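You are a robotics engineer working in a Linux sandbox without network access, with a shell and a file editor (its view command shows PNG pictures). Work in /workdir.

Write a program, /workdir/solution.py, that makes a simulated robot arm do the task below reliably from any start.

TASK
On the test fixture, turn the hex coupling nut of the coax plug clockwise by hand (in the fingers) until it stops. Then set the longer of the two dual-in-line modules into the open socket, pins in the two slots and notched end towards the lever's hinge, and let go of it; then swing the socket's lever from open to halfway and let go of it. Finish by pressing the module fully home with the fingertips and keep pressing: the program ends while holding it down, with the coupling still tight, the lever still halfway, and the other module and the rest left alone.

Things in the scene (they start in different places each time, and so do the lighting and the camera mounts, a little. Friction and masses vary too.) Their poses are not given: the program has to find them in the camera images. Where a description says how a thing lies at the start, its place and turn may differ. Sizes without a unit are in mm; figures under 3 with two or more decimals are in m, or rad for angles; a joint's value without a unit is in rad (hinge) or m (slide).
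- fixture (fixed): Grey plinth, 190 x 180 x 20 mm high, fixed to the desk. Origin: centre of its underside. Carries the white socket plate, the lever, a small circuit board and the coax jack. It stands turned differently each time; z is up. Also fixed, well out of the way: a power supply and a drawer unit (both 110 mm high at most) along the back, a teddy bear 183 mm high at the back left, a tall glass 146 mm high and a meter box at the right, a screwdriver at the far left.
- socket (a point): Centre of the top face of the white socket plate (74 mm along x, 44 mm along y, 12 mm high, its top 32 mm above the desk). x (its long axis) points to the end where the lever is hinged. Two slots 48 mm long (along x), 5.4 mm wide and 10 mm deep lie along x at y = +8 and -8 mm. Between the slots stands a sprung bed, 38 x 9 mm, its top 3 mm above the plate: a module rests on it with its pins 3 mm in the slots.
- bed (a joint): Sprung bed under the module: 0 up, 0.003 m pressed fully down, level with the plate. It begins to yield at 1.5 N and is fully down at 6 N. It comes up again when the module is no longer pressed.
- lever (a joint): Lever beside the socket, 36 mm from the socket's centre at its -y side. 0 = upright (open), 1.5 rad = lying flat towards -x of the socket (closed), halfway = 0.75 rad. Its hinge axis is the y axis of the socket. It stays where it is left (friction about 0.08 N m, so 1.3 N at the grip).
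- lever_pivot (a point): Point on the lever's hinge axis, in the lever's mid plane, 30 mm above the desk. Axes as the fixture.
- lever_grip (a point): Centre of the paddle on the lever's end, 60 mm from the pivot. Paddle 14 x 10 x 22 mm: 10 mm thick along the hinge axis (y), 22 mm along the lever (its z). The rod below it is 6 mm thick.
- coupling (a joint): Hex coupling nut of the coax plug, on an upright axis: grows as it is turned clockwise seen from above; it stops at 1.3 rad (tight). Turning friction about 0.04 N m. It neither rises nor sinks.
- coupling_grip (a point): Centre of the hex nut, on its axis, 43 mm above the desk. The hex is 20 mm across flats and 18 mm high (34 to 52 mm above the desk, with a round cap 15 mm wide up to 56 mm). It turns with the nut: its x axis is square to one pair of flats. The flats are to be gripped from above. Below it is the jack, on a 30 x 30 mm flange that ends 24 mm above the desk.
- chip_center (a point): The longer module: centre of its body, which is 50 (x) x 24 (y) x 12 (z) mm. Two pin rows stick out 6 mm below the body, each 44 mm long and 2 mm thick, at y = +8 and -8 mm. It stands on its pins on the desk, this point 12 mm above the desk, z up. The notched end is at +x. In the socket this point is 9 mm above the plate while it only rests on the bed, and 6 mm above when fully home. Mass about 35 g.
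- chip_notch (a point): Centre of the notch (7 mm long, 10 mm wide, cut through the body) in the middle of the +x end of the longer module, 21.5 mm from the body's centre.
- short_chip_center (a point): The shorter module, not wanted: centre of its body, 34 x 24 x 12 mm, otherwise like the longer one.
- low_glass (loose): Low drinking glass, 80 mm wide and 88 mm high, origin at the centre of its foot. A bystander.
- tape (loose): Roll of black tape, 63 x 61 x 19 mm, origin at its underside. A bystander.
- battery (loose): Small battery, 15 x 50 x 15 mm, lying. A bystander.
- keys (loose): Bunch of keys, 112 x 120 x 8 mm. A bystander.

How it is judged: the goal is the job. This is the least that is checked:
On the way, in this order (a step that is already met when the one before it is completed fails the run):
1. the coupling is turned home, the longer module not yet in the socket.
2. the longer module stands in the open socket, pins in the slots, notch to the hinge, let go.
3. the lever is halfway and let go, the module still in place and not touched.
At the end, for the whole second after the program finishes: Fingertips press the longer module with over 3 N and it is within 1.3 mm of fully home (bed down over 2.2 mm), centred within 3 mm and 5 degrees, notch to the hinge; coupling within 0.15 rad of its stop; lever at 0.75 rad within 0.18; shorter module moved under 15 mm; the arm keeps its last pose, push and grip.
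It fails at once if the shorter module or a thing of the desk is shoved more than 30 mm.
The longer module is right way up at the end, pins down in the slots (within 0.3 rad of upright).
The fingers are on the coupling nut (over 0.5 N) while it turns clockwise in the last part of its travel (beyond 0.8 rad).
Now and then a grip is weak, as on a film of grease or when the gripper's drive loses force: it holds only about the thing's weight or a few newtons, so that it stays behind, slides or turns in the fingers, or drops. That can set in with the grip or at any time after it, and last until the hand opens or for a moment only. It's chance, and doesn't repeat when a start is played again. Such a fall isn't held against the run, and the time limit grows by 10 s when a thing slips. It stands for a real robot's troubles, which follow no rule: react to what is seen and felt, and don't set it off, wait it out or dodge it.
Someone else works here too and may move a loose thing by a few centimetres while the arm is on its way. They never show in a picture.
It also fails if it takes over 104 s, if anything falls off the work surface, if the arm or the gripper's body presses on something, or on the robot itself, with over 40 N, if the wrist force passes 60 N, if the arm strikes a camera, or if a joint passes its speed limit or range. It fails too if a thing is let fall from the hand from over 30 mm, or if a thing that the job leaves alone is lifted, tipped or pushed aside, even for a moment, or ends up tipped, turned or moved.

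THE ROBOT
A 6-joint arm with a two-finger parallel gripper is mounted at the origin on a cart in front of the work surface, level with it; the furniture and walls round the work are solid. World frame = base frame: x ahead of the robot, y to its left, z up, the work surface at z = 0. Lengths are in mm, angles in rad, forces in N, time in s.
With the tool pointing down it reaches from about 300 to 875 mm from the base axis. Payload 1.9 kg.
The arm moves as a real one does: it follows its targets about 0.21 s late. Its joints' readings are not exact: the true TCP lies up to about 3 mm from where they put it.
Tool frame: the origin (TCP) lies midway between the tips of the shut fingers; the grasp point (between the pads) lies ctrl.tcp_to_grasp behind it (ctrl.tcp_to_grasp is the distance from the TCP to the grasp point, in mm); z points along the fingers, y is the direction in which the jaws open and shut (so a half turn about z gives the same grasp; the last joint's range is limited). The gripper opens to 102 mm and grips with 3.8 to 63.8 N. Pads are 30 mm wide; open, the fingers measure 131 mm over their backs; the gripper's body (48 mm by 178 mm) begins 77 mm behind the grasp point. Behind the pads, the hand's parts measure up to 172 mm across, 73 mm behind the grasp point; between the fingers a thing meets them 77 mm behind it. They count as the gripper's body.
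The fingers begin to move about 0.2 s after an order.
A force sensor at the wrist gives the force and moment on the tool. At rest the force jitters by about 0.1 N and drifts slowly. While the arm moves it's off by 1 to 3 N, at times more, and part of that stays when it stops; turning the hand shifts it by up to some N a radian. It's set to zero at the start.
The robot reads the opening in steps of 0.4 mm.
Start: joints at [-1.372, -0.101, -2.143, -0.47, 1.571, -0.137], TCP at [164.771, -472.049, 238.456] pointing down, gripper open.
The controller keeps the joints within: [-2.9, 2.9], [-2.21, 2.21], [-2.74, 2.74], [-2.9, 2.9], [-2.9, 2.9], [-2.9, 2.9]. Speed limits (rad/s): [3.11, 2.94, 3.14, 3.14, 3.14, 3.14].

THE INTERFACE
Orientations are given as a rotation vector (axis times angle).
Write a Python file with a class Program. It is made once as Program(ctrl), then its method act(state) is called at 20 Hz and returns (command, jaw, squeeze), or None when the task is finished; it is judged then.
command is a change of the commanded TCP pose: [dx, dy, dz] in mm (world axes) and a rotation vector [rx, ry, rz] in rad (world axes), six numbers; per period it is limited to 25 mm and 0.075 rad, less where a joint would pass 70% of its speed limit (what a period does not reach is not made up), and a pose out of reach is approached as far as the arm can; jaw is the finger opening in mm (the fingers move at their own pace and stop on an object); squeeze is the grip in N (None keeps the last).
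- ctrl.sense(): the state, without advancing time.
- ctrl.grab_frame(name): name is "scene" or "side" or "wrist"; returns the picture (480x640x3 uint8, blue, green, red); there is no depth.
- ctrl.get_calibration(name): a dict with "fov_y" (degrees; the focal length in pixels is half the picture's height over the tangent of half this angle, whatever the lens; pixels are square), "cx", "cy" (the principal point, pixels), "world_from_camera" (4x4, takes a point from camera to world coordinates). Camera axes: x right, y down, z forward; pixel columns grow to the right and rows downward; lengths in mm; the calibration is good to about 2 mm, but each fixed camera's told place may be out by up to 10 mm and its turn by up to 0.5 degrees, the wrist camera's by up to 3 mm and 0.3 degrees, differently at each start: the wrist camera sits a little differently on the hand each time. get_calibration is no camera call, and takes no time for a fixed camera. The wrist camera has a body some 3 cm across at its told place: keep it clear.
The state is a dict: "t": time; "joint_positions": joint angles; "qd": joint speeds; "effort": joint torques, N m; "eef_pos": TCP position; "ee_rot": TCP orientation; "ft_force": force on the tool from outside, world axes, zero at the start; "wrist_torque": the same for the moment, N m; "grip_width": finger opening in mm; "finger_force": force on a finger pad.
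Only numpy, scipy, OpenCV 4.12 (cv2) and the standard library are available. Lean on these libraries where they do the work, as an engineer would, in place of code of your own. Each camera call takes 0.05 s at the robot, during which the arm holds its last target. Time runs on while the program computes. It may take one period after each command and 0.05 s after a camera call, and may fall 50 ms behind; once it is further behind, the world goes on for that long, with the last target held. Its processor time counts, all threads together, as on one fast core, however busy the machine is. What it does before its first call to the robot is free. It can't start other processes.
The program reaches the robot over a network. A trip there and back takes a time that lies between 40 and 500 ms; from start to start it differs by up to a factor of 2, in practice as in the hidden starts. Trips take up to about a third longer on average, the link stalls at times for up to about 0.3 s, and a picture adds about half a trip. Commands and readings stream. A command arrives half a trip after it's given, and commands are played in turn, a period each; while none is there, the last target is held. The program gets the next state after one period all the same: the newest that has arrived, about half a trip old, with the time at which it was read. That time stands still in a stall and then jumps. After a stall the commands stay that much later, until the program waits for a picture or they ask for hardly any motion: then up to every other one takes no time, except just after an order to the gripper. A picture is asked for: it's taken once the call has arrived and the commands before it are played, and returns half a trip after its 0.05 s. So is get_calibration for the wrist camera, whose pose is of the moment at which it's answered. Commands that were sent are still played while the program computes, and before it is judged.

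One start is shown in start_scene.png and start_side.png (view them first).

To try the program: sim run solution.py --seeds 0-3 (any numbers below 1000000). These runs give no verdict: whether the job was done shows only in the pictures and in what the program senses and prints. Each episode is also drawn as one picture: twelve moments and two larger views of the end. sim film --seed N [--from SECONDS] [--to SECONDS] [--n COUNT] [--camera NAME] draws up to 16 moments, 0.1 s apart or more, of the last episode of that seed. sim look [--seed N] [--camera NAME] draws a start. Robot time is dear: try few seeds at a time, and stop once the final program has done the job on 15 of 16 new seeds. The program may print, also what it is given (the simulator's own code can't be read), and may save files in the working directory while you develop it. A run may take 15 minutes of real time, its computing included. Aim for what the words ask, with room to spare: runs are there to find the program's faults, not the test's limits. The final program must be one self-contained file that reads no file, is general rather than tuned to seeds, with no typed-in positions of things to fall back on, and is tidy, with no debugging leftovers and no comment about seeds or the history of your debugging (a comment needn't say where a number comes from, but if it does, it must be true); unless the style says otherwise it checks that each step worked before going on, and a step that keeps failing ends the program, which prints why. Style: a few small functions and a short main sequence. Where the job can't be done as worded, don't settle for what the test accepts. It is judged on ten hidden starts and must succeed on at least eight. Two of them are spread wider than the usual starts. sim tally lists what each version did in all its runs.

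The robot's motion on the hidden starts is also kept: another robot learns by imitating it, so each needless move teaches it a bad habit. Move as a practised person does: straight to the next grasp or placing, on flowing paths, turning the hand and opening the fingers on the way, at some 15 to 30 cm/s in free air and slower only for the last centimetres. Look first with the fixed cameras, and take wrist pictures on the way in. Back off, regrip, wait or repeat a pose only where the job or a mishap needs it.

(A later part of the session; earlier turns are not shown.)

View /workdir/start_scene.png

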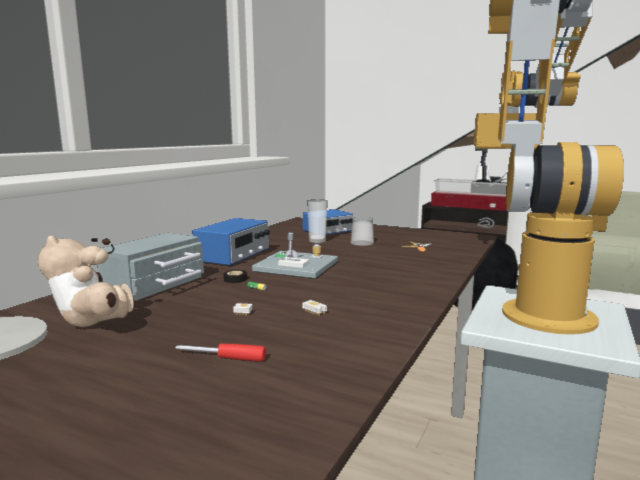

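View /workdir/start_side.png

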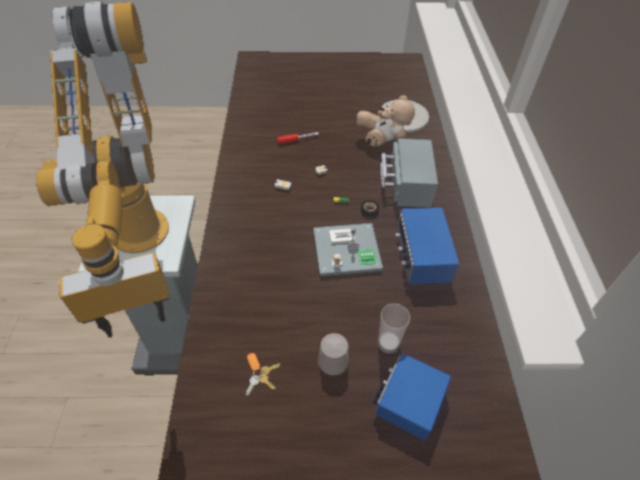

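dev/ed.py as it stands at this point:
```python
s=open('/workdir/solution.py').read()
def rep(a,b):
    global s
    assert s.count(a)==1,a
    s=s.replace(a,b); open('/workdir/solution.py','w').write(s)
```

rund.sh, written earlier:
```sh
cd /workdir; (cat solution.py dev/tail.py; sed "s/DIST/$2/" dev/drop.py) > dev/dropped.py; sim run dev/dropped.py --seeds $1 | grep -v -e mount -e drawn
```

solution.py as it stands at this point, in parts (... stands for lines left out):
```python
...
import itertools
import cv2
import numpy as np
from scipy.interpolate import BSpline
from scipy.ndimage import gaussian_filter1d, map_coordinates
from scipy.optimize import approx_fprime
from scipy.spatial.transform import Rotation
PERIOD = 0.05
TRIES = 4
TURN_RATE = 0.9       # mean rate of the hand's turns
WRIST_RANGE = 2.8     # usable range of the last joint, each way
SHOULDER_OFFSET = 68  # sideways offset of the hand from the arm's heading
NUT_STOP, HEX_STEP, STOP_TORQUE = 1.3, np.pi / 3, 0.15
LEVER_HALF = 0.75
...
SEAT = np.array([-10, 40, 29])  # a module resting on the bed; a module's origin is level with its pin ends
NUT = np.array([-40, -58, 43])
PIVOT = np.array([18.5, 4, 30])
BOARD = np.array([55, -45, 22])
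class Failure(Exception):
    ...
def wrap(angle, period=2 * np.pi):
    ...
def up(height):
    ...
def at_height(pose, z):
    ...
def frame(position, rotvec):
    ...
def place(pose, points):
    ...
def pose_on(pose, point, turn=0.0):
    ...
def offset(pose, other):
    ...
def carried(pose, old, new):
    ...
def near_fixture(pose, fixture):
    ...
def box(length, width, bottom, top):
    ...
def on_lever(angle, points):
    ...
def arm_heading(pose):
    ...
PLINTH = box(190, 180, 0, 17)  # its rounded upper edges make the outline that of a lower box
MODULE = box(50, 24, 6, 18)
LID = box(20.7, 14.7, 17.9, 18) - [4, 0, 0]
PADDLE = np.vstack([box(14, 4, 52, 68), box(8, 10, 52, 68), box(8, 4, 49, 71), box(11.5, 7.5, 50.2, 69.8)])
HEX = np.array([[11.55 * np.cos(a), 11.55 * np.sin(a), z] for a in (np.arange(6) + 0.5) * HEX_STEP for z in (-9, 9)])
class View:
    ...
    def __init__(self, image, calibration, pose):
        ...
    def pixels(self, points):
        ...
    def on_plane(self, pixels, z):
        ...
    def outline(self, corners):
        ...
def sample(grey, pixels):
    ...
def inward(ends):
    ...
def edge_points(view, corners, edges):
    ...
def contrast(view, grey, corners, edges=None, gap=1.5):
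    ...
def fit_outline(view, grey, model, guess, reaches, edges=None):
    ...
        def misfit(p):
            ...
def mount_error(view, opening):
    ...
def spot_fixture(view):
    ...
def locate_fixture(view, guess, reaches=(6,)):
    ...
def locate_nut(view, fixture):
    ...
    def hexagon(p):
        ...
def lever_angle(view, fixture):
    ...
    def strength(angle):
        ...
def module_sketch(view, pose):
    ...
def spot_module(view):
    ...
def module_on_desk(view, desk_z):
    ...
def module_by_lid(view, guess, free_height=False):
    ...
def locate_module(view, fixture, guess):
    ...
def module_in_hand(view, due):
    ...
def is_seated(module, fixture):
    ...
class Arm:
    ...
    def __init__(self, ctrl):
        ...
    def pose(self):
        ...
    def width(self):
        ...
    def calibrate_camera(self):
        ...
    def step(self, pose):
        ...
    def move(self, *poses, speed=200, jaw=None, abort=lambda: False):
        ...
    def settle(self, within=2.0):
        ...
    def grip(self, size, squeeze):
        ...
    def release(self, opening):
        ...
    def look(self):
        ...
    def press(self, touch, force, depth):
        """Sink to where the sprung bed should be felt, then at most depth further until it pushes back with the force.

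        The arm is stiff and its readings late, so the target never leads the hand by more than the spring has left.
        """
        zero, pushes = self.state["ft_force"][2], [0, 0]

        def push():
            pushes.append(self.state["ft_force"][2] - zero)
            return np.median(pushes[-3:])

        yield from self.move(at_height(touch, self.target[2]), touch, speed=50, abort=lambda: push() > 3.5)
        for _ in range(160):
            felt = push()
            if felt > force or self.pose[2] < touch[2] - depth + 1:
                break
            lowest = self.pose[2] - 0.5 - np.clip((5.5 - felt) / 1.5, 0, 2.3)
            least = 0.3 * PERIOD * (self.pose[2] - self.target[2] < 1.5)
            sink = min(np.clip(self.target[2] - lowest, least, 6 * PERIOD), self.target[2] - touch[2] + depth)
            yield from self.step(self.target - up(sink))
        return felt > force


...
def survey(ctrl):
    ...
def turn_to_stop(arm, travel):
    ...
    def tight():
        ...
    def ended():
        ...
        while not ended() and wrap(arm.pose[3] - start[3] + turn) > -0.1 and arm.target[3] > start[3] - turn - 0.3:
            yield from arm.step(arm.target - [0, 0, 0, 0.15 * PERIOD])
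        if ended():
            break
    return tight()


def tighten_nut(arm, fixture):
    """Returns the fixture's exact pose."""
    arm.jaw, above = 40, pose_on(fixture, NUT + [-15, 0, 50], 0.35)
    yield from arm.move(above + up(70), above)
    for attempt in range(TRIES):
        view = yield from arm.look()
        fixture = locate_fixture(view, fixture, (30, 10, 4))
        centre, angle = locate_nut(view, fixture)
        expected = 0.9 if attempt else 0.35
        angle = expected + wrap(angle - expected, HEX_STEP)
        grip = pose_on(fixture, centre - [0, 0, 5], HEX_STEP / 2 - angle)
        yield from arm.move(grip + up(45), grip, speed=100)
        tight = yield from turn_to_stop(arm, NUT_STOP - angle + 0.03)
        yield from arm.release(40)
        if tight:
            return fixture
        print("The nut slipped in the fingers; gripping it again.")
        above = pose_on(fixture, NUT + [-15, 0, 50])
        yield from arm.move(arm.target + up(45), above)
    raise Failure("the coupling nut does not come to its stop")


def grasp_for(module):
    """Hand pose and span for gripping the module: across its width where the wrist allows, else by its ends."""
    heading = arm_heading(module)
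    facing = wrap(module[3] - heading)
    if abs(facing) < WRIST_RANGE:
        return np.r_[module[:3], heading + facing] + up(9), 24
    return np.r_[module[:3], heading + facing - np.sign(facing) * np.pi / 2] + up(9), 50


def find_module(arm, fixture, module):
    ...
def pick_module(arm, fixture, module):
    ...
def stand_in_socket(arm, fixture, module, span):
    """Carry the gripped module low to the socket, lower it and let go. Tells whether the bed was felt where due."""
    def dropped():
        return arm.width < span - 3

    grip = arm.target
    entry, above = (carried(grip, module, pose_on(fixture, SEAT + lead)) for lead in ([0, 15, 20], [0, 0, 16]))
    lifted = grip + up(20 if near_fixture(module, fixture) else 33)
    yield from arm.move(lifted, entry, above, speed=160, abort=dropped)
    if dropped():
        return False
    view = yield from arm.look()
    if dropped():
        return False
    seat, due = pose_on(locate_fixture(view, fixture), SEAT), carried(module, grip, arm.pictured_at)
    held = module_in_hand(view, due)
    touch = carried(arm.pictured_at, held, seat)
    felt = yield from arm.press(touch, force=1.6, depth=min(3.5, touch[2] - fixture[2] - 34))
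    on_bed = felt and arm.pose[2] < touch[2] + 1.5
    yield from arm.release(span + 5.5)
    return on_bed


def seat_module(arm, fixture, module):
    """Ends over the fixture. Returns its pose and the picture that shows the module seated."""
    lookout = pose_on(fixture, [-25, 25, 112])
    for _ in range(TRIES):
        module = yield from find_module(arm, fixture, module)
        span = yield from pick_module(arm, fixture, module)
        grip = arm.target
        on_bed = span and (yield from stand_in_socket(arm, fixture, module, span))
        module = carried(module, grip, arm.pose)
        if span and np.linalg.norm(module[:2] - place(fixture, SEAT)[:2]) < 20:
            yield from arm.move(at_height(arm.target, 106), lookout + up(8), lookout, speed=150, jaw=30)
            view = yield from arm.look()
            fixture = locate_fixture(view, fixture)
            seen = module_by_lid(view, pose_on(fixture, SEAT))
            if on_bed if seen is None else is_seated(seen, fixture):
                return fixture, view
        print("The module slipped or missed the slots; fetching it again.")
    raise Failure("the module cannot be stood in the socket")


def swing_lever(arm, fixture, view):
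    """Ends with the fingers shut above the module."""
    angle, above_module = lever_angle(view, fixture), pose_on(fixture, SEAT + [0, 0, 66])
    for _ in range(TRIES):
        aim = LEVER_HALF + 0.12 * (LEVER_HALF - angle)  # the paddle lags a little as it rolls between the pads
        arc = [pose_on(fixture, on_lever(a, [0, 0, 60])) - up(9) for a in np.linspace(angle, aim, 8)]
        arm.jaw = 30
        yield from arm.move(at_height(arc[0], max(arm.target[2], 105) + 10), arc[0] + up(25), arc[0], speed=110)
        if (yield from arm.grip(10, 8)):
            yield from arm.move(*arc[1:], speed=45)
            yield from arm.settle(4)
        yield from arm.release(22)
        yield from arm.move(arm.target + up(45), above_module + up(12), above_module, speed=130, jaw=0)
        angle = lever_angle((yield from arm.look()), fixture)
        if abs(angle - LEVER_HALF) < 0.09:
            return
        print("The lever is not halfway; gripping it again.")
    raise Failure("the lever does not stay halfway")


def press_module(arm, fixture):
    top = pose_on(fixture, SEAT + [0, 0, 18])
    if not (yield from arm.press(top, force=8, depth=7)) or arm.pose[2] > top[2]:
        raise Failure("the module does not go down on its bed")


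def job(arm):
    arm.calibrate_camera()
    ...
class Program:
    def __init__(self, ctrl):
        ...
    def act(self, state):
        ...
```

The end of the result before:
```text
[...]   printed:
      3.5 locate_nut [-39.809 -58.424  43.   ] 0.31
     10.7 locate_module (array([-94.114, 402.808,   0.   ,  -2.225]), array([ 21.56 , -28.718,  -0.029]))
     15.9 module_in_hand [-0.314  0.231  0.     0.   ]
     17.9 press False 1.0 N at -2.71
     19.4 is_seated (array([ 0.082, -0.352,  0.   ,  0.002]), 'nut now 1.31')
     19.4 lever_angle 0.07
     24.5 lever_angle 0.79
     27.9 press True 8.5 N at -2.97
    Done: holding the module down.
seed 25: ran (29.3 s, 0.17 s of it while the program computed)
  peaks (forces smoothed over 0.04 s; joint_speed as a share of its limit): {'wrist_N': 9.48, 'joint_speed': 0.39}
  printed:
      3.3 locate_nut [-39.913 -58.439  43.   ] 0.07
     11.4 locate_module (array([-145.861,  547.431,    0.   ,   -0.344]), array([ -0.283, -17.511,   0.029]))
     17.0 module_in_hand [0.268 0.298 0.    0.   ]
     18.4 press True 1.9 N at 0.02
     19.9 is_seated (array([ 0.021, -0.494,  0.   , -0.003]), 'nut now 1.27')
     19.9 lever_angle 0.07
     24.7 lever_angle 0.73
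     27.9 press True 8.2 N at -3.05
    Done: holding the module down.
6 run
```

```bash
cd /workdir; cat > dev/e8.py <<'E'
from ed import rep
rep("at_height(arc[0], max(arm.target[2], 105) + 10), arc[0] + up(25), arc[0], speed=110","at_height(arm.target, 113), at_height(arc[0], 113), arc[0], speed=110")
rep("arm.target + up(45), above_module + up(12)","arm.target + up(50), above_module + up(12)")
rep("LEVER_HALF + 0.12 *","LEVER_HALF + 0.11 *")
rep("LEVER_HALF) < 0.09","LEVER_HALF) < 0.1")
rep('''    lifted = grip + up(20 if near_fixture(module, fixture) else 33)
    yield from arm.move(lifted, entry''','''    lifted = grip + up(20 if near_fixture(module, fixture) else 36)
    yield from arm.move(grip + up(8), lifted, entry''')
E
python3 dev/e8.py
cat > dev/slip.py <<'E'

_P2 = Program
class Program(_P2):
    n16 = n8 = 0; done = ()
    def act(self, state):
        out = super().act(state)
        if out is None: return out
        sq = out[2]
        if sq in (16, 8) and sq not in self.done:
            k = 'n%d' % sq
            if out[1] == 0 and (state['finger_force'] > 3 or getattr(self, k)):
                setattr(self, k, getattr(self, k) + 1)
                if getattr(self, k) > AFTER: return out[0], 24 if sq == 16 else 12, sq
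            elif getattr(self, k): self.done += (sq,)
        return out
E
for a in "18 6" "26 16"; do set -- $a; (cat solution.py dev/tail.py; sed "s/AFTER/$2/" dev/slip.py) > dev/slipped.py; sim run dev/slipped.py --seeds $1; done;  sh dev/rund.sh 16 [0.3]; sh dev/rund.sh 19 [4]
```

```text
seed 18: ran (38.52 s, 0.33 s of it while the program computed)
  peaks (forces smoothed over 0.04 s; joint_speed as a share of its limit): {'wrist_N': 30.43, 'joint_speed': 0.37}; upsets: ['chip was moved 35 mm at 15.3 s']
  printed:
      3.8 locate_nut [-39.548 -58.121  43.   ] 0.13
    The nut slipped in the fingers; gripping it again.
      7.9 locate_nut [-39.462 -58.205  43.   ] 0.26
     16.5 locate_module (array([-74.518, 290.885,   0.   ,  -0.447]), array([23.508, 19.765, -0.018]))
     21.0 module_in_hand [0.161 0.306 0.    0.   ]
     22.6 press True 2.2 N at 0.04
     24.1 is_seated (array([-0.253, -0.625,  0.   , -0.004]), 'nut now 1.29')
     24.1 lever_angle 0.07
     29.0 lever_angle 0.18
    The lever is not halfway; gripping it again.
     33.9 lever_angle 0.73
     37.1 press True 8.3 N at -3.78
    Done: holding the module down.
seed 18 drawn, picture: /workdir/pics/film_44_18.png
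1 run
seed 26: ran (34.03 s, 0.17 s of it while the program computed)
  peaks (forces smoothed over 0.04 s; joint_speed as a share of its limit): {'wrist_N': 10.97, 'joint_speed': 0.38}
  printed:
      3.2 locate_nut [-39.465 -58.29   43.   ] 0.16
    The nut slipped in the fingers; gripping it again.
      7.8 locate_nut [-39.344 -58.624  43.   ] 0.79
     13.9 locate_module (array([ 44.014, 316.713,   0.   ,   0.75 ]), array([-0.825,  1.616,  0.055]))
     18.1 module_in_hand [0.676 0.212 0.    0.   ]
     19.3 press True 2.1 N at 0.76
     20.7 is_seated (array([-0.281, -0.541,  0.   , -0.005]), 'nut now 1.27')
     20.7 lever_angle 0.03
     25.4 lever_angle 0.55
    The lever is not halfway; gripping it again.
     29.7 lever_angle 0.75
     32.6 press True 8.0 N at -2.61
    Done: holding the module down.
seed 26 drawn, picture: /workdir/pics/film_45_26.png
1 run
seed 16: ran (19.32 s, 0.42 s of it while the program computed)
  peaks (forces smoothed over 0.04 s; joint_speed as a share of its limit): {'wrist_N': 2.81, 'joint_speed': 0.27}; upsets: ['chip was moved 20 mm at 4.6 s']
  printed:
      6.1 locate_module (array([ -2.206, 344.354,   0.   ,  -0.37 ]), array([10.388,  5.263, -0.02 ]))
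    DROP 0.3 10.2083
     11.7 is_seated (array([ 5.69 ,  0.452,  0.   , -0.023]), 'nut now 1.07')
    The module slipped or missed the slots; fetching it again.
     12.7 locate_module (array([-4.227, 40.199, 30.5  , -0.016]), array([ 4.763, -1.138, -0.015]))
     15.3 module_in_hand [0.945 0.085 0.    0.   ]
     16.4 press True 2.1 N at 0.91
     17.7 is_seated (array([ 1.251, -0.443,  0.   , -0.   ]), 'nut now 1.09')
    Stopped: seated, test over
1 run
seed 19: ran (29.28 s, 0.68 s of it while the program computed)
  peaks (forces smoothed over 0.04 s; joint_speed as a share of its limit): {'wrist_N': 10.97, 'joint_speed': 0.56}
  printed:
      6.7 locate_module (array([-207.261,  393.05 ,    0.   ,   -2.194]), array([ 3.697, -2.393, -0.013]))
    DROP 4 11.3917
     14.6 is_seated (array([-2.867, 11.121,  0.   ,  0.211]), 'nut now 1.23')
    The module slipped or missed the slots; fetching it again.
     15.6 locate_module (array([-12.63 ,  50.566,  30.5  ,   0.215]), array([-3.552,  9.63 ,  0.215]))
     18.8 module_in_hand [-0.362  1.872  0.     0.   ]
     19.9 press True 4.6 N at 2.20
     21.4 is_seated (array([ 1.435, -4.6  ,  0.   ,  0.014]), 'nut now 1.23')
    The module slipped or missed the slots; fetching it again.
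     22.4 locate_module (array([-8.495, 35.065, 30.5  ,  0.015]), array([ 0.543, -2.926,  0.017]))
     25.2 module_in_hand [ 0.749 -0.419  0.     0.   ]
     26.1 press True 6.4 N at 7.50
     27.6 is_seated (array([-0.715,  0.534,  0.   ,  0.029]), 'nut now 1.21')
    Stopped: seated, test over
1 run
```

```bash
cd /workdir; python3 - <<'E'
import pickle,glob,numpy as np
np.set_printoptions(suppress=True,precision=1)
for k in (-4,-1):
  V,L=pickle.load(open(sorted(glob.glob('data/run_*'))[k],'rb')); print(k)
  for st,p,j in L[::2]:
    if np.linalg.norm(st['ft_force'])>(9 if k==-4 else 4): print(round(st['t'],2),p,st['eef_pos'],st['ft_force'],round(st['wrist_torque'][2],2),round(st['grip_width'],1),j)
E
```

View /workdir/pics/film_44_18.png

```text
-4
6.02 [ 529.1 -227.3   35.9   -0.1] [ 529.3 -227.5   36.6] [-4.6  3.5  7.2] 0.02 19.9 0
6.12 [ 529.1 -227.3   35.9   -0.2] [ 529.3 -227.5   36.6] [-4.7  3.7  7.2] 0.06 19.9 0
6.22 [ 529.1 -227.3   35.9   -0.3] [ 529.3 -227.5   36.6] [-4.4  4.5  6.8] 0.07 19.9 0
6.33 [ 529.1 -227.3   35.9   -0.4] [ 529.3 -227.5   36.6] [-5.9  3.9  7.8] 0.06 19.9 0
10.18 [ 529.7 -227.4   36.9   -1.1] [ 529.7 -227.8   37.5] [-11.6  -2.5   6.6] 0.01 19.9 0
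10.28 [ 529.7 -227.4   36.9   -1.1] [ 529.7 -227.8   37.5] [-7.6  1.8  6.2] 0.01 19.9 0
10.39 [ 529.7 -227.4   36.9   -1.1] [ 529.7 -227.8   37.5] [-7.6  2.1  6.5] 0.02 19.9 0
10.48 [ 529.7 -227.4   36.9   -1.1] [ 529.7 -227.8   37.5] [-7.5  2.   6.3] 0.02 19.9 0
10.58 [ 529.7 -227.4   36.9   -1.1] [ 529.7 -227.8   37.5] [-7.5  2.   6.2] 0.04 19.9 0
10.68 [ 529.7 -227.4   36.9   -1.1] [ 529.7 -227.8   37.5] [-7.5  1.8  6.4] 0.03 19.9 0
10.79 [ 529.7 -227.4   36.9   -1.1] [ 529.7 -227.8   37.5] [-7.7  2.   6.4] 0.04 19.9 0
10.89 [ 529.7 -227.4   36.9   -1.1] [ 529.7 -227.8   37.5] [-7.6  2.   6.5] 0.04 19.9 0
10.99 [ 529.7 -227.4   36.9   -1.2] [ 529.7 -227.8   37.5] [-7.7  1.9  6.1] 0.03 19.9 0
11.08 [ 529.7 -227.4   36.9   -1.2] [ 529.7 -227.8   37.5] [-7.6  1.8  6.6] 0.03 19.9 0
11.18 [ 529.7 -227.4   36.9   -1.2] [ 529.7 -227.8   37.5] [-8.2  1.3  6.7] 0.04 19.9 0
11.28 [ 529.7 -227.4   36.9   -1.2] [ 529.7 -227.8   37.5] [-8.2  1.9  7.1] 0.04 19.9 0
11.39 [ 529.7 -227.4   36.9   -1.2] [ 529.7 -227.8   37.5] [-9.   1.7  7.1] 0.04 19.9 0
11.48 [ 529.7 -227.4   36.9   -1.2] [ 529.7 -227.8   37.5] [-9.   2.   7.5] 0.05 19.9 0
11.58 [ 529.7 -227.4   36.9   -1.3] [ 529.7 -227.8   37.5] [-9.   2.3  7.6] 0.04 19.9 0
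11.68 [ 529.7 -227.4   36.9   -1.3] [ 529.6 -227.8   37.5] [-9.2  2.1  7.6] 0.04 19.9 0
11.78 [ 529.7 -227.4   36.9   -1.3] [ 529.6 -227.8   37.5] [-9.6  2.3  7.4] 0.04 19.9 0
11.89 [ 529.7 -227.4   36.9   -1.3] [ 529.6 -227.8   37.5] [-10.1   2.6   7.6] 0.03 19.9 0
11.99 [ 529.7 -227.4   36.9   -1.4] [ 529.6 -227.8   37.5] [-9.8  2.4  7.9] 0.04 19.9 0
12.08 [ 529.7 -227.4   36.9   -1.5] [ 529.6 -227.8   37.5] [-10.1   2.4   8. ] 0.03 19.9 0
12.18 [ 529.7 -227.4   36.9   -1.7] [ 529.6 -227.8   37.5] [-10.7   3.    7.8] 0.06 19.9 0
12.29 [ 529.7 -227.4   36.9   -1.8] [ 529.6 -227.8   37.5] [-12.3   2.7   8.8] 0.05 19.9 0
12.38 [ 529.7 -227.4   36.9   -1.9] [ 529.6 -227.8   37.5] [-13.4   4.1   9.6] 0.05 19.9 0
12.49 [ 529.7 -227.4   36.9   -2. ] [ 529.6 -227.8   37.4] [-14.6   5.   11.3] 0.04 19.9 0
12.59 [ 529.7 -227.4   36.9   -2.1] [ 529.5 -227.8   37.4] [-15.3   4.7  12.2] 0.05 19.9 0
12.68 [ 529.7 -227.4   36.9   -2.1] [ 529.5 -227.8   37.4] [-17.4   5.8  14.6] 0.06 19.9 0
12.78 [ 529.7 -227.4   36.9   -2.2] [ 529.5 -227.8   37.4] [-18.6   6.5  16.1] 0.05 19.9 0
12.88 [ 529.7 -227.4   36.9   -2.2] [ 529.4 -227.8   37.4] [-17.8   5.7  18. ] 0.03 19.9 0
12.97 [ 529.7 -227.4   36.9   -2.2] [ 529.4 -227.8   37.4] [-20.7   7.6  19.8] 0.04 19.9 0
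13.09 [ 529.7 -227.4   36.9   -2.2] [ 529.4 -227.8   37.4] [-20.7   8.4  20.8] 0.05 19.9 0
13.18 [ 529.7 -227.4   36.9   -2.2] [ 529.4 -227.8   37.4] [-19.9   6.8  19.8] 0.22 19.9 40
13.28 [ 529.7 -227.4   36.9   -2.2] [ 529.3 -227.9   37.3] [-19.5   5.4  17.5] 0.31 20.2 40
13.38 [ 529.7 -227.4   36.9   -2.2] [ 529.2 -228.    37.3] [-19.5   4.9  16.5] 0.34 20.2 40
13.48 [ 529.7 -227.4   36.9   -2.2] [ 529.1 -228.1   37.3] [-20.1   4.4  16.9] 0.34 20.2 40
-1
19.91 [ 514.7 -117.4   36.9   -0.3] [ 515.  -117.5   38.6] [-1.3  1.1  4.9] 0.01 25.3 30.27
20.0 [ 514.7 -117.4   36.9   -0.3] [ 515.3 -117.6   38.3] [-1.5  1.3  6.3] 0.01 25.3 30.27
20.1 [ 514.7 -117.4   36.9   -0.3] [ 515.5 -117.7   38.3] [-1.5  1.7  5.6] 0.01 25.3 30.27
24.38 [ 510.9 -119.9   39.6   -0.3] [ 511.6 -119.6   39.5] [0.3 4.  3.3] -0.02 24.5 0
24.48 [ 510.9 -119.9   47.4   -0.3] [ 511.6 -119.6   39.5] [0.9 4.6 3.6] -0.03 24.5 0
24.58 [ 511.8 -116.2   57.3   -0.3] [ 511.6 -119.6   39.4] [1.6 5.4 4.2] -0.01 24.5 0
24.68 [ 513.9 -106.7   55.9   -0.3] [ 511.5 -119.6   39.5] [2.7 4.8 1.4] -0.01 24.5 0
26.12 [ 510.4 -114.4   36.6   -0.3] [ 511.4 -115.    42.7] [-1.8  0.9 12. ] -0.0 24.5 29.548000000000002
```

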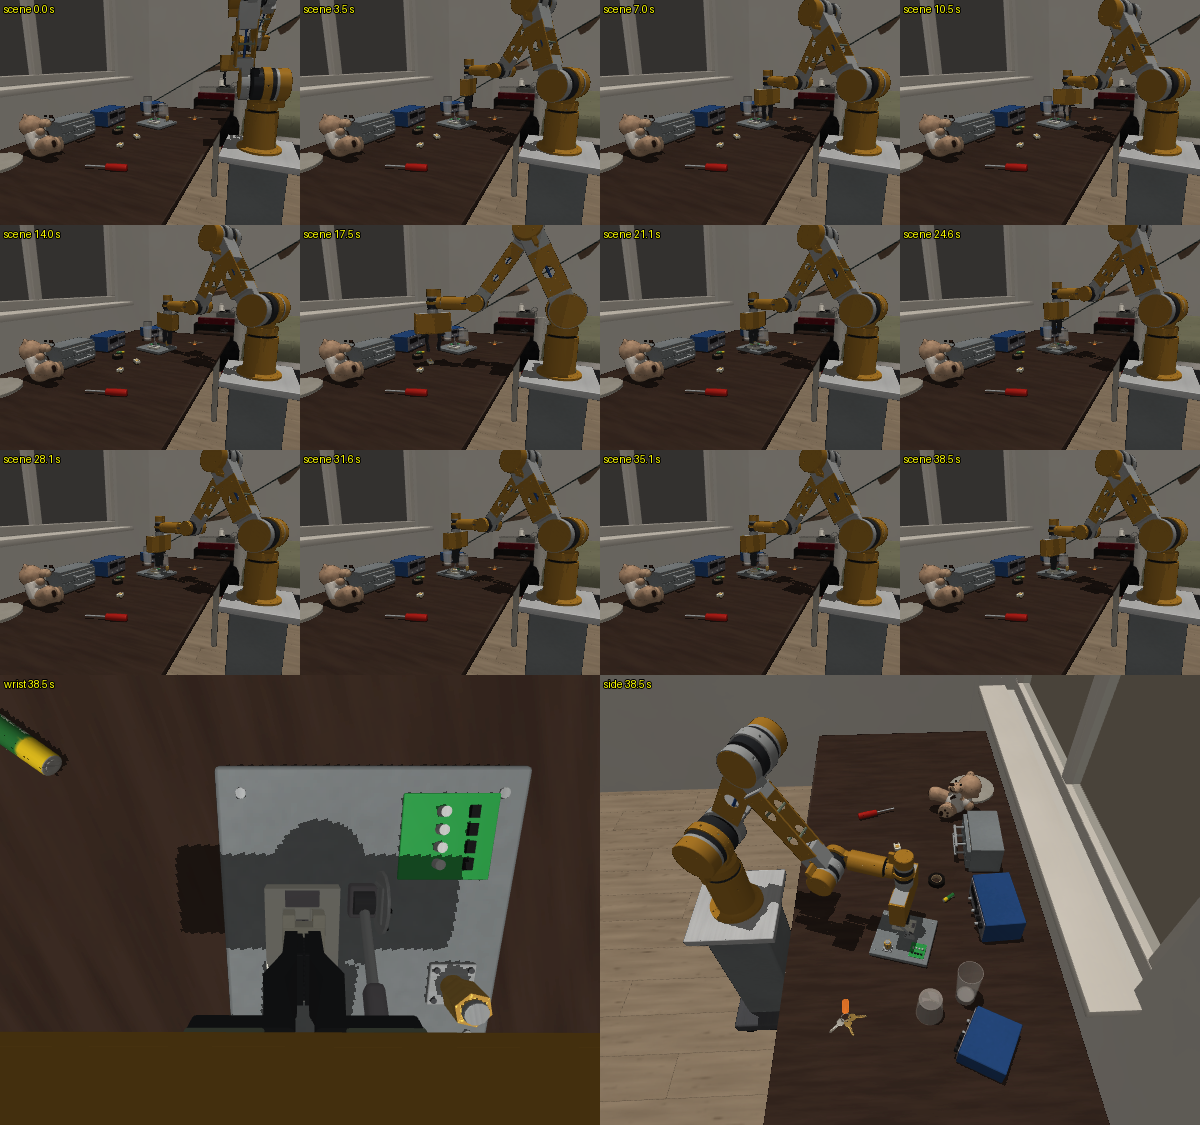

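```bash
cd /workdir; cat > dev/e9.py <<'E'
import ed
from ed import rep
i=ed.s.index("def tighten_nut"); j=ed.s.index("def grasp_for")
rep(ed.s[i:j],'''def tighten_nut(arm, fixture):
    """Returns the fixture's exact pose."""
    arm.jaw, yaw = 40, 0.35
    via = pose_on(fixture, NUT + [-15, 0, 120], yaw)
    for attempt in range(TRIES):
        yield from arm.move(via, pose_on(fixture, NUT + [-15, 0, 50], yaw))
        view = yield from arm.look()
        fixture = locate_fixture(view, fixture, (30, 10, 4))
        centre, angle = locate_nut(view, fixture)
        expected = 0.9 if attempt else 0.35  # picks among the hexagon's like-looking angles
        travel = NUT_STOP - expected - wrap(angle - expected, HEX_STEP)
        grip = pose_on(fixture, centre - [0, 0, 5], yaw + wrap(HEX_STEP / 2 - angle - yaw, HEX_STEP))
        yield from arm.move(grip + up(45), grip, speed=100)
        tight = yield from turn_to_stop(arm, travel + 0.03)
        yield from arm.release(40)
        if tight:
            return fixture
        print("The nut slipped in the fingers; gripping it again.")
        via = arm.target + up(45)
    raise Failure("the coupling nut does not come to its stop")


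''')
rep('''def press_module(arm, fixture):
''','''def press_module(arm, fixture):
    """Ends with the fingertips holding the module down."""
''')
rep('''def swing_lever(arm, fixture, view):
    """Ends with the fingers shut above the module."""''','''def swing_lever(arm, fixture, view):
    """Swing the lever, seen in the view, to halfway. Ends with the fingers shut above the module."""''')
rep('''    """Returns the fixture's exact pose."""''','''    """Turn the nut home and let go. Returns the fixture's exact pose."""''')
rep('''    """Ends over the fixture. Returns its pose and the picture that shows the module seated."""''','''    """Set the module in the socket. Returns the fixture's pose and the picture that shows the module seated."""''')
rep('''            if on_bed if seen is None else is_seated(seen, fixture):
''','''            seated = on_bed if seen is None else is_seated(seen, fixture)
            if seated:
''')
rep('''        """Sink to where the sprung bed should be felt, then at most depth further until it pushes back with the force.

        The arm''','''        """Sink to where the sprung bed should be, and up to depth further. Tells whether the force was reached.

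        The arm''')
E
python3 dev/e9.py; sed -n '1,/^# -* the arm/p' solution.py; wc -l solution.py; awk 'length>120' solution.py; python3 -m pyflakes solution.py 2>&1 | head; (cat solution.py dev/tail.py; sed "s/AFTER/6/" dev/slip.py) > dev/slipped.py; sim run dev/slipped.py --seeds 18
```

```text
"""Tighten the coax nut, seat the long module, set the lever halfway, press the module home.

The hand always points down, so poses of the hand and of things are (x, y, z, yaw), in mm and rad.
"""
import itertools

import cv2
import numpy as np
from scipy.interpolate import BSpline
from scipy.ndimage import gaussian_filter1d, map_coordinates
from scipy.optimize import approx_fprime
from scipy.spatial.transform import Rotation

PERIOD = 0.05
TRIES = 4
TURN_RATE = 0.9       # mean rate of the hand's turns
WRIST_RANGE = 2.8     # usable range of the last joint, each way
SHOULDER_OFFSET = 68  # sideways offset of the hand from the arm's heading

NUT_STOP, HEX_STEP, STOP_TORQUE = 1.3, np.pi / 3, 0.15
LEVER_HALF = 0.75

# The fixture's layout in its own frame, measured from wrist pictures.
SEAT = np.array([-10, 40, 29])  # a module resting on the bed; a module's origin is level with its pin ends
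NUT = np.array([-40, -58, 43])
PIVOT = np.array([18.5, 4, 30])
BOARD = np.array([55, -45, 22])


class Failure(Exception):
    """A step that cannot be done; it ends the program."""


# ---------------------------------------------------------------- geometry

def wrap(angle, period=2 * np.pi):
    return (angle + period / 2) % period - period / 2


def up(height):
    return np.array([0, 0, height, 0])


def at_height(pose, z):
    return np.r_[pose[:2], z, pose[3]]


def frame(position, rotvec):
    matrix = np.eye(4)
    matrix[:3, :3], matrix[:3, 3] = Rotation.from_rotvec(rotvec).as_matrix(), position
    return matrix


def place(pose, points):
    """World coordinates of points given in the frame of a pose."""
    c, s = np.cos(pose[3]), np.sin(pose[3])
    return np.asarray(points, float) @ np.array([[c, s, 0], [-s, c, 0], [0, 0, 1]]) + pose[:3]


def pose_on(pose, point, turn=0.0):
    return np.r_[place(pose, point), pose[3] + turn]


def offset(pose, other):
    """A pose as seen from another."""
    return np.r_[place([0, 0, 0, -other[3]], pose[:3] - other[:3]), wrap(pose[3] - other[3])]


def carried(pose, old, new):
    """Where a pose ends up when the frame it is tied to goes from old to new."""
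    relative = offset(pose, old)
    return pose_on(new, relative[:3], relative[3])


def near_fixture(pose, fixture):
    return np.all(abs(offset(pose, fixture)[:2]) < [95, 90])


def box(length, width, bottom, top):
    return np.array(list(itertools.product((-length / 2, length / 2), (-width / 2, width / 2), (bottom, top))))


def on_lever(angle, points):
    """Fixture coordinates of points given on the lever."""
    return PIVOT + Rotation.from_rotvec([0, -angle, 0]).apply(points)


def arm_heading(pose):
    """The hand's yaw with the last joint at zero."""
    return np.arctan2(pose[1], pose[0]) - np.arcsin(SHOULDER_OFFSET / np.hypot(pose[0], pose[1]))


PLINTH = box(190, 180, 0, 17)  # its rounded upper edges make the outline that of a lower box
MODULE = box(50, 24, 6, 18)
LID = box(20.7, 14.7, 17.9, 18) - [4, 0, 0]
PADDLE = np.vstack([box(14, 4, 52, 68), box(8, 10, 52, 68), box(8, 4, 49, 71), box(11.5, 7.5, 50.2, 69.8)])
HEX = np.array([[11.55 * np.cos(a), 11.55 * np.sin(a), z] for a in (np.arange(6) + 0.5) * HEX_STEP for z in (-9, 9)])


# ---------------------------------------------------------------- vision

class View:
    """A picture and the camera that took it."""

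    def __init__(self, image, calibration, pose):
        self.image, self.pose = image.astype(np.float32), pose
        self.blue, self.green, self.red = cv2.split(self.image)
        self.focal = image.shape[0] / 2 / np.tan(np.radians(calibration["fov_y"]) / 2)
        self.centre = np.array([calibration["cx"], calibration["cy"]]) - 0.5

    def pixels(self, points):
        local = (points - self.pose[:3, 3]) @ self.pose[:3, :3]
        return local[..., :2] / local[..., 2:] * self.focal + self.centre

    def on_plane(self, pixels, z):
        rays = np.insert((pixels - self.centre) / self.focal, 2, 1, axis=-1) @ self.pose[:3, :3].T
        return self.pose[:3, 3] + rays * (z - self.pose[2, 3]) / rays[..., 2:]

    def outline(self, corners):
        """Pairs of corners that form the silhouette of a convex body."""
        hull = cv2.convexHull(self.pixels(corners).astype(np.float32), returnPoints=False).ravel()
        return np.c_[hull, np.roll(hull, -1)]


def sample(grey, pixels):
    return map_coordinates(grey, [pixels[..., 1], pixels[..., 0]], order=1, mode="nearest")


def inward(ends):
    along = ends[:, 1] - ends[:, 0]
    return np.c_[-along[:, 1], along[:, 0]] / np.linalg.norm(along, axis=1, keepdims=True)


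def edge_points(view, corners, edges):
    """Pixels spread along the edges, their inward normals, and the edge each lies on."""
    ends = view.pixels(corners)[edges]
    counts = (np.linalg.norm(ends[:, 1] - ends[:, 0], axis=1) / 2).clip(1, 40).astype(int)
    which = np.repeat(np.arange(len(edges)), counts)
    share = np.concatenate([np.arange(1, n + 1) / (n + 1) for n in counts])[:, None]
    return ends[which, 0] * (1 - share) + ends[which, 1] * share, inward(ends)[which], which


def contrast(view, grey, corners, edges=None, gap=1.5):
    """Inside minus outside brightness along a model's outline."""
    points, normals, _ = edge_points(view, corners, view.outline(corners) if edges is None else edges)
    return sample(grey, points + gap * normals) - sample(grey, points - gap * normals)


def fit_outline(view, grey, model, guess, reaches, edges=None):
    """Fit model(parameters) to the edges of a bright thing; also gives the share of its outline found."""
    params = np.array(guess, float)
    for reach in reaches:
        pairs = view.outline(model(params)) if edges is None else edges
        points, normals, which = edge_points(view, model(params), pairs)
        steps = np.arange(-reach - 2, reach + 2.1, 0.25)
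        profiles = sample(grey, points[:, None] + normals[:, None] * steps[:, None])
        slopes = gaussian_filter1d(profiles, 3, order=1)[:, 8:-8]
        found, seen = points + normals * steps[8:-8][slopes.argmax(1), None], slopes.max(1) > 0.7

        def misfit(p):
            ends = view.pixels(model(p))[pairs]
            return ((found - ends[which, 0]) * inward(ends)[which]).sum(1) * seen

        jacobian = approx_fprime(params, misfit, 1e-5)
        for scale in reach * np.array([1, 0.5, 0.3, 0.2]):  # stray points count for less and less
            error = misfit(params)
            weight = 1 / np.hypot(1, error / scale)
            params -= np.linalg.lstsq(jacobian * weight[:, None], error * weight, rcond=1e-4)[0]
    return params, np.mean(seen & (abs(misfit(params)) < 1))


def mount_error(view, opening):
    """How far the open fingertips appear from where the told camera mount puts them, in the tool frame."""
    half = opening / 2 + 0.3
    finger = np.array([[15, half + 9.6, -20], [15, half + 9.6, 0], [15, half + 3.6, 0],
                       [13, half, -1], [-13, half, -1]])
    edges = np.array([[1, 0], [2, 1], [4, 3], [5, 6], [6, 7], [8, 9]])
    corners, dark = np.vstack([finger, finger * [1, -1, 1]]), -100 * np.log(view.red + 10)
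    shifts = [np.array([x, y, 0]) for x in np.arange(-4.5, 5) for y in np.arange(-4.5, 5)]
    guess = max(shifts, key=lambda s: contrast(view, dark, corners + s, edges).clip(0, 40).mean())
    shift, share = fit_outline(view, -view.red, lambda s: corners + s, guess, (3, 2), edges)
    if share < 0.5:
        raise Failure("the wrist camera does not show the fingertips")
    return shift


def spot_fixture(view):
    """Rough pose of the fixture: the plinth's outline, swung round the green circuit board."""
    green = view.green > 1.25 * np.maximum(view.blue, view.red) + 10
    _, _, stats, centres = cv2.connectedComponentsWithStats(green.astype(np.uint8))
    boards = view.on_plane(centres[1:][np.argsort(-stats[1:, cv2.CC_STAT_AREA])[:2]], BOARD[2])
    poses = [np.r_[board - place([0, 0, 0, yaw], BOARD), yaw] for board in boards for yaw in np.arange(-3.1, 3.2, 0.1)]
    if not poses:
        raise Failure("the fixture is not in sight")
    grey = np.minimum(view.blue, 130)
    guess = max(poses, key=lambda p: contrast(view, grey, place(p, PLINTH), gap=4).mean())
    flat, _ = fit_outline(view, grey, lambda p: place(np.insert(p, 2, 0), PLINTH), guess[[0, 1, 3]], (5, 2))
    return np.insert(flat, 2, 0)


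def locate_fixture(view, guess, reaches=(6,)):
    """Exact pose of the fixture from a wrist picture."""
    rough, _ = fit_outline(view, np.minimum(view.blue, 130), lambda p: place(p, PLINTH), guess, reaches)
    pose, share = fit_outline(view, view.blue, lambda p: place(p, PLINTH), rough, (2, 2))
    if share < 0.45:
        raise Failure("the plinth's outline is not where it should be")
    return pose


def locate_nut(view, fixture):
    """The nut's centre in the fixture's frame, and how far it is turned clockwise, up to sixths of a turn."""
    def hexagon(p):
        return place(pose_on(fixture, [p[0], p[1], NUT[2]], -p[2]), HEX)

    gold = view.red - view.blue
    guess = max(([*NUT[:2], a] for a in np.arange(0, HEX_STEP, 0.05)),
                key=lambda p: contrast(view, gold, hexagon(p)).clip(0, 60).mean())
    (x, y, angle), share = fit_outline(view, gold, hexagon, guess, (3, 2))
    if share < 0.5:
        raise Failure("the coupling nut is not recognised")
    return np.array([x, y, NUT[2]]), angle


def lever_angle(view, fixture):
    """The angle at which the paddle's outline stands out best."""
    def strength(angle):
        return abs(contrast(view, view.green, place(fixture, on_lever(angle, PADDLE)))).clip(0, 20).mean()

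    return max(np.arange(0, 1.3, 0.015), key=strength)


def module_sketch(view, pose):
    """The long module on dark wood as the camera would show it, mapped to 2 mm cells on its top's plane."""
    body = [[-25, -12], [25, -12], [25, -5], [18, -5], [18, 5], [25, 5], [25, 12], [-25, 12]]
    lid = [[-14, -7], [6, -7], [6, 7], [-14, 7]]
    ray = view.pose[:3, 3] - place(pose, [0, 0, 18])
    sketch = np.full((156, 156, 3), (45, 52, 70), np.uint8)
    layers = [(body, depth, (170, 175, 175)) for depth in (12, 9, 6, 3)]
    for shape, depth, colour in layers + [(body, 0, (210, 220, 220)), (lid, 0, (120, 190, 225))]:
        corners = place([*(ray * depth / ray[2]), pose[3]], np.insert(shape, 2, 0, axis=1))[:, :2]
        cv2.fillPoly(sketch, [np.rint(corners * 2 + 77.5).astype(np.int32)], colour)
    sketch = cv2.resize(sketch, (39, 39), interpolation=cv2.INTER_AREA).astype(np.float32)
    return cv2.GaussianBlur(sketch, (0, 0), 0.6 * np.linalg.norm(ray) / view.focal)


def spot_module(view):
    """Likeness and rough pose of the white patch on the desk that looks most like the long module."""
    white = (view.green > 125) & (view.green > 0.85 * view.red) & (view.red > 0.85 * view.green)
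    matches = [(0, None)]
    for contour in cv2.findContours(white.astype(np.uint8), cv2.RETR_EXTERNAL, cv2.CHAIN_APPROX_SIMPLE)[0]:
        centre, size, turn = cv2.minAreaRect(view.on_plane(contour[:, 0], 18)[:, :2].astype(np.float32))
        if not (38 < max(size) < 75 and 16 < min(size) < 50 and centre[0] > 0 and 280 < np.hypot(*centre) < 875):
            continue
        cells = np.stack(np.meshgrid(*(c + 2 * np.arange(-24, 25) for c in centre), [18]), -1)[:, :, 0]
        patch = cv2.remap(view.image, view.pixels(cells).astype(np.float32), None, cv2.INTER_LINEAR)
        axis = np.radians(turn) + (size[0] < size[1]) * np.pi / 2
        for yaw in axis + np.add.outer([0, np.pi], [-0.3, -0.15, 0, 0.15, 0.3]).ravel():
            sketch = module_sketch(view, [*centre, 0, yaw])
            _, score, _, at = cv2.minMaxLoc(cv2.matchTemplate(patch, sketch, cv2.TM_CCOEFF_NORMED))
            matches.append((score, np.r_[centre + 2.0 * (np.array(at) - 5), 0, yaw]))
    return max(matches, key=lambda match: match[0])


def module_on_desk(view, desk_z):
    """Exact pose of the long module by its outline against the desk, or None."""
    likeness, guess = spot_module(view)
    if likeness < 0.6:
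        return None
    (x, y, yaw, length), share = fit_outline(
        view, 100 * np.log(view.blue + 10), lambda p: place([p[0], p[1], desk_z, p[2]], box(p[3], 24, 6, 18)),
        [*guess[[0, 1, 3]], 50], (5, 2, 2))
    return np.array([x, y, desk_z, yaw]) if share > 0.6 and abs(length - 50) < 7 else None


def module_by_lid(view, guess, free_height=False):
    """Pose of the module by its gold lid, which also shows against the white socket, or None."""
    gold, lids = view.red - view.blue, []
    for level in (12, 25, 45, 80):  # glare bleaches the gold, shade yellows the white
        for contour in cv2.findContours((gold > level).astype(np.uint8), cv2.RETR_LIST, cv2.CHAIN_APPROX_SIMPLE)[0]:
            if len(contour) < 4 or not 200 < cv2.contourArea(contour) < 2000:
                continue
            outline = view.on_plane(contour[:, 0], guess[2] + 18)[:, :2].astype(np.float32)
            centre, size, turn = cv2.minAreaRect(outline)
            if 17 < max(size) < 24 and 11 < min(size) < 17.5 and cv2.contourArea(outline) > 0.8 * np.prod(size):
                yaw = guess[3] + wrap(np.radians(turn) + (size[0] < size[1]) * np.pi / 2 - guess[3], np.pi)
                lids.append(pose_on([*centre, guess[2], yaw], -LID.mean(0) * [1, 1, 0]))
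    start = min(lids, key=lambda lid: np.linalg.norm(lid[:2] - guess[:2]), default=guess)
    free = np.array([1, 1, free_height, 1])
    change, share = fit_outline(view, gold, lambda p: place(start + p * free, LID), np.zeros(4), (3, 2))
    return start + change * free if share > 0.7 and np.linalg.norm(start[:2] - guess[:2]) < 120 else None


def locate_module(view, fixture, guess):
    """Pose of the long module on the desk, the plinth or the socket, or None."""
    module = module_on_desk(view, fixture[2])
    if module is not None:
        return module
    module = module_by_lid(view, at_height(guess, fixture[2] + SEAT[2] + 1.5))
    if module is None or np.all(abs(offset(module, fixture)[:2] - SEAT[:2]) < [50, 30]):
        return module
    return module_by_lid(view, at_height(module, fixture[2] + 20 * near_fixture(module, fixture)))


def module_in_hand(view, due):
    """Pose of the held module, which should be at the pose due. The pads fix its yaw."""
    held = module_by_lid(view, due)
    if held is not None and np.linalg.norm(held[:2] - due[:2]) > 2:  # it has slid in the fingers
        held = module_by_lid(view, due, free_height=True)
    if held is None or np.linalg.norm(held[:3] - due[:3]) > 15:
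        return due
    return np.r_[held[:2], min(held[2], due[2]), due[3]]


def is_seated(module, fixture):
    """Whether the pins are in the slots. A module riding on the plate is higher, and so appears 1 mm further back."""
    x, y, _, yaw = offset(module, pose_on(fixture, SEAT))
    return -2.3 < x < 1.3 and abs(y) < 1.6 and abs(yaw) < 0.07


# ---------------------------------------------------------------- the arm
611 solution.py
seed 18: ran (38.26 s, 0.28 s of it while the program computed)
  peaks (forces smoothed over 0.04 s; joint_speed as a share of its limit): {'wrist_N': 9.85, 'joint_speed': 0.36}; upsets: ['chip was moved 35 mm at 15.1 s']
  printed:
      3.9 locate_nut [-39.555 -58.123  43.   ] 0.13
    The nut slipped in the fingers; gripping it again.
      8.1 locate_nut [-39.563 -58.135  43.   ] 0.25
     16.4 locate_module (array([-73.556, 291.088,   0.   ,  -0.448]), array([23.366, 19.82 , -0.018]))
     20.9 module_in_hand [-0.136  0.304  0.     0.   ]
     22.5 press True 2.5 N at -0.56
     24.0 is_seated (array([ 0.109, -0.533,  0.   , -0.007]), 'nut now 1.29')
     24.0 lever_angle 0.07
     29.1 lever_angle 0.18
    The lever is not halfway; gripping it again.
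     33.9 lever_angle 0.73
     36.8 press True 8.5 N at -3.68
    Done: holding the module down.
seed 18 drawn, picture: /workdir/pics/film_48_18.png
1 run
```

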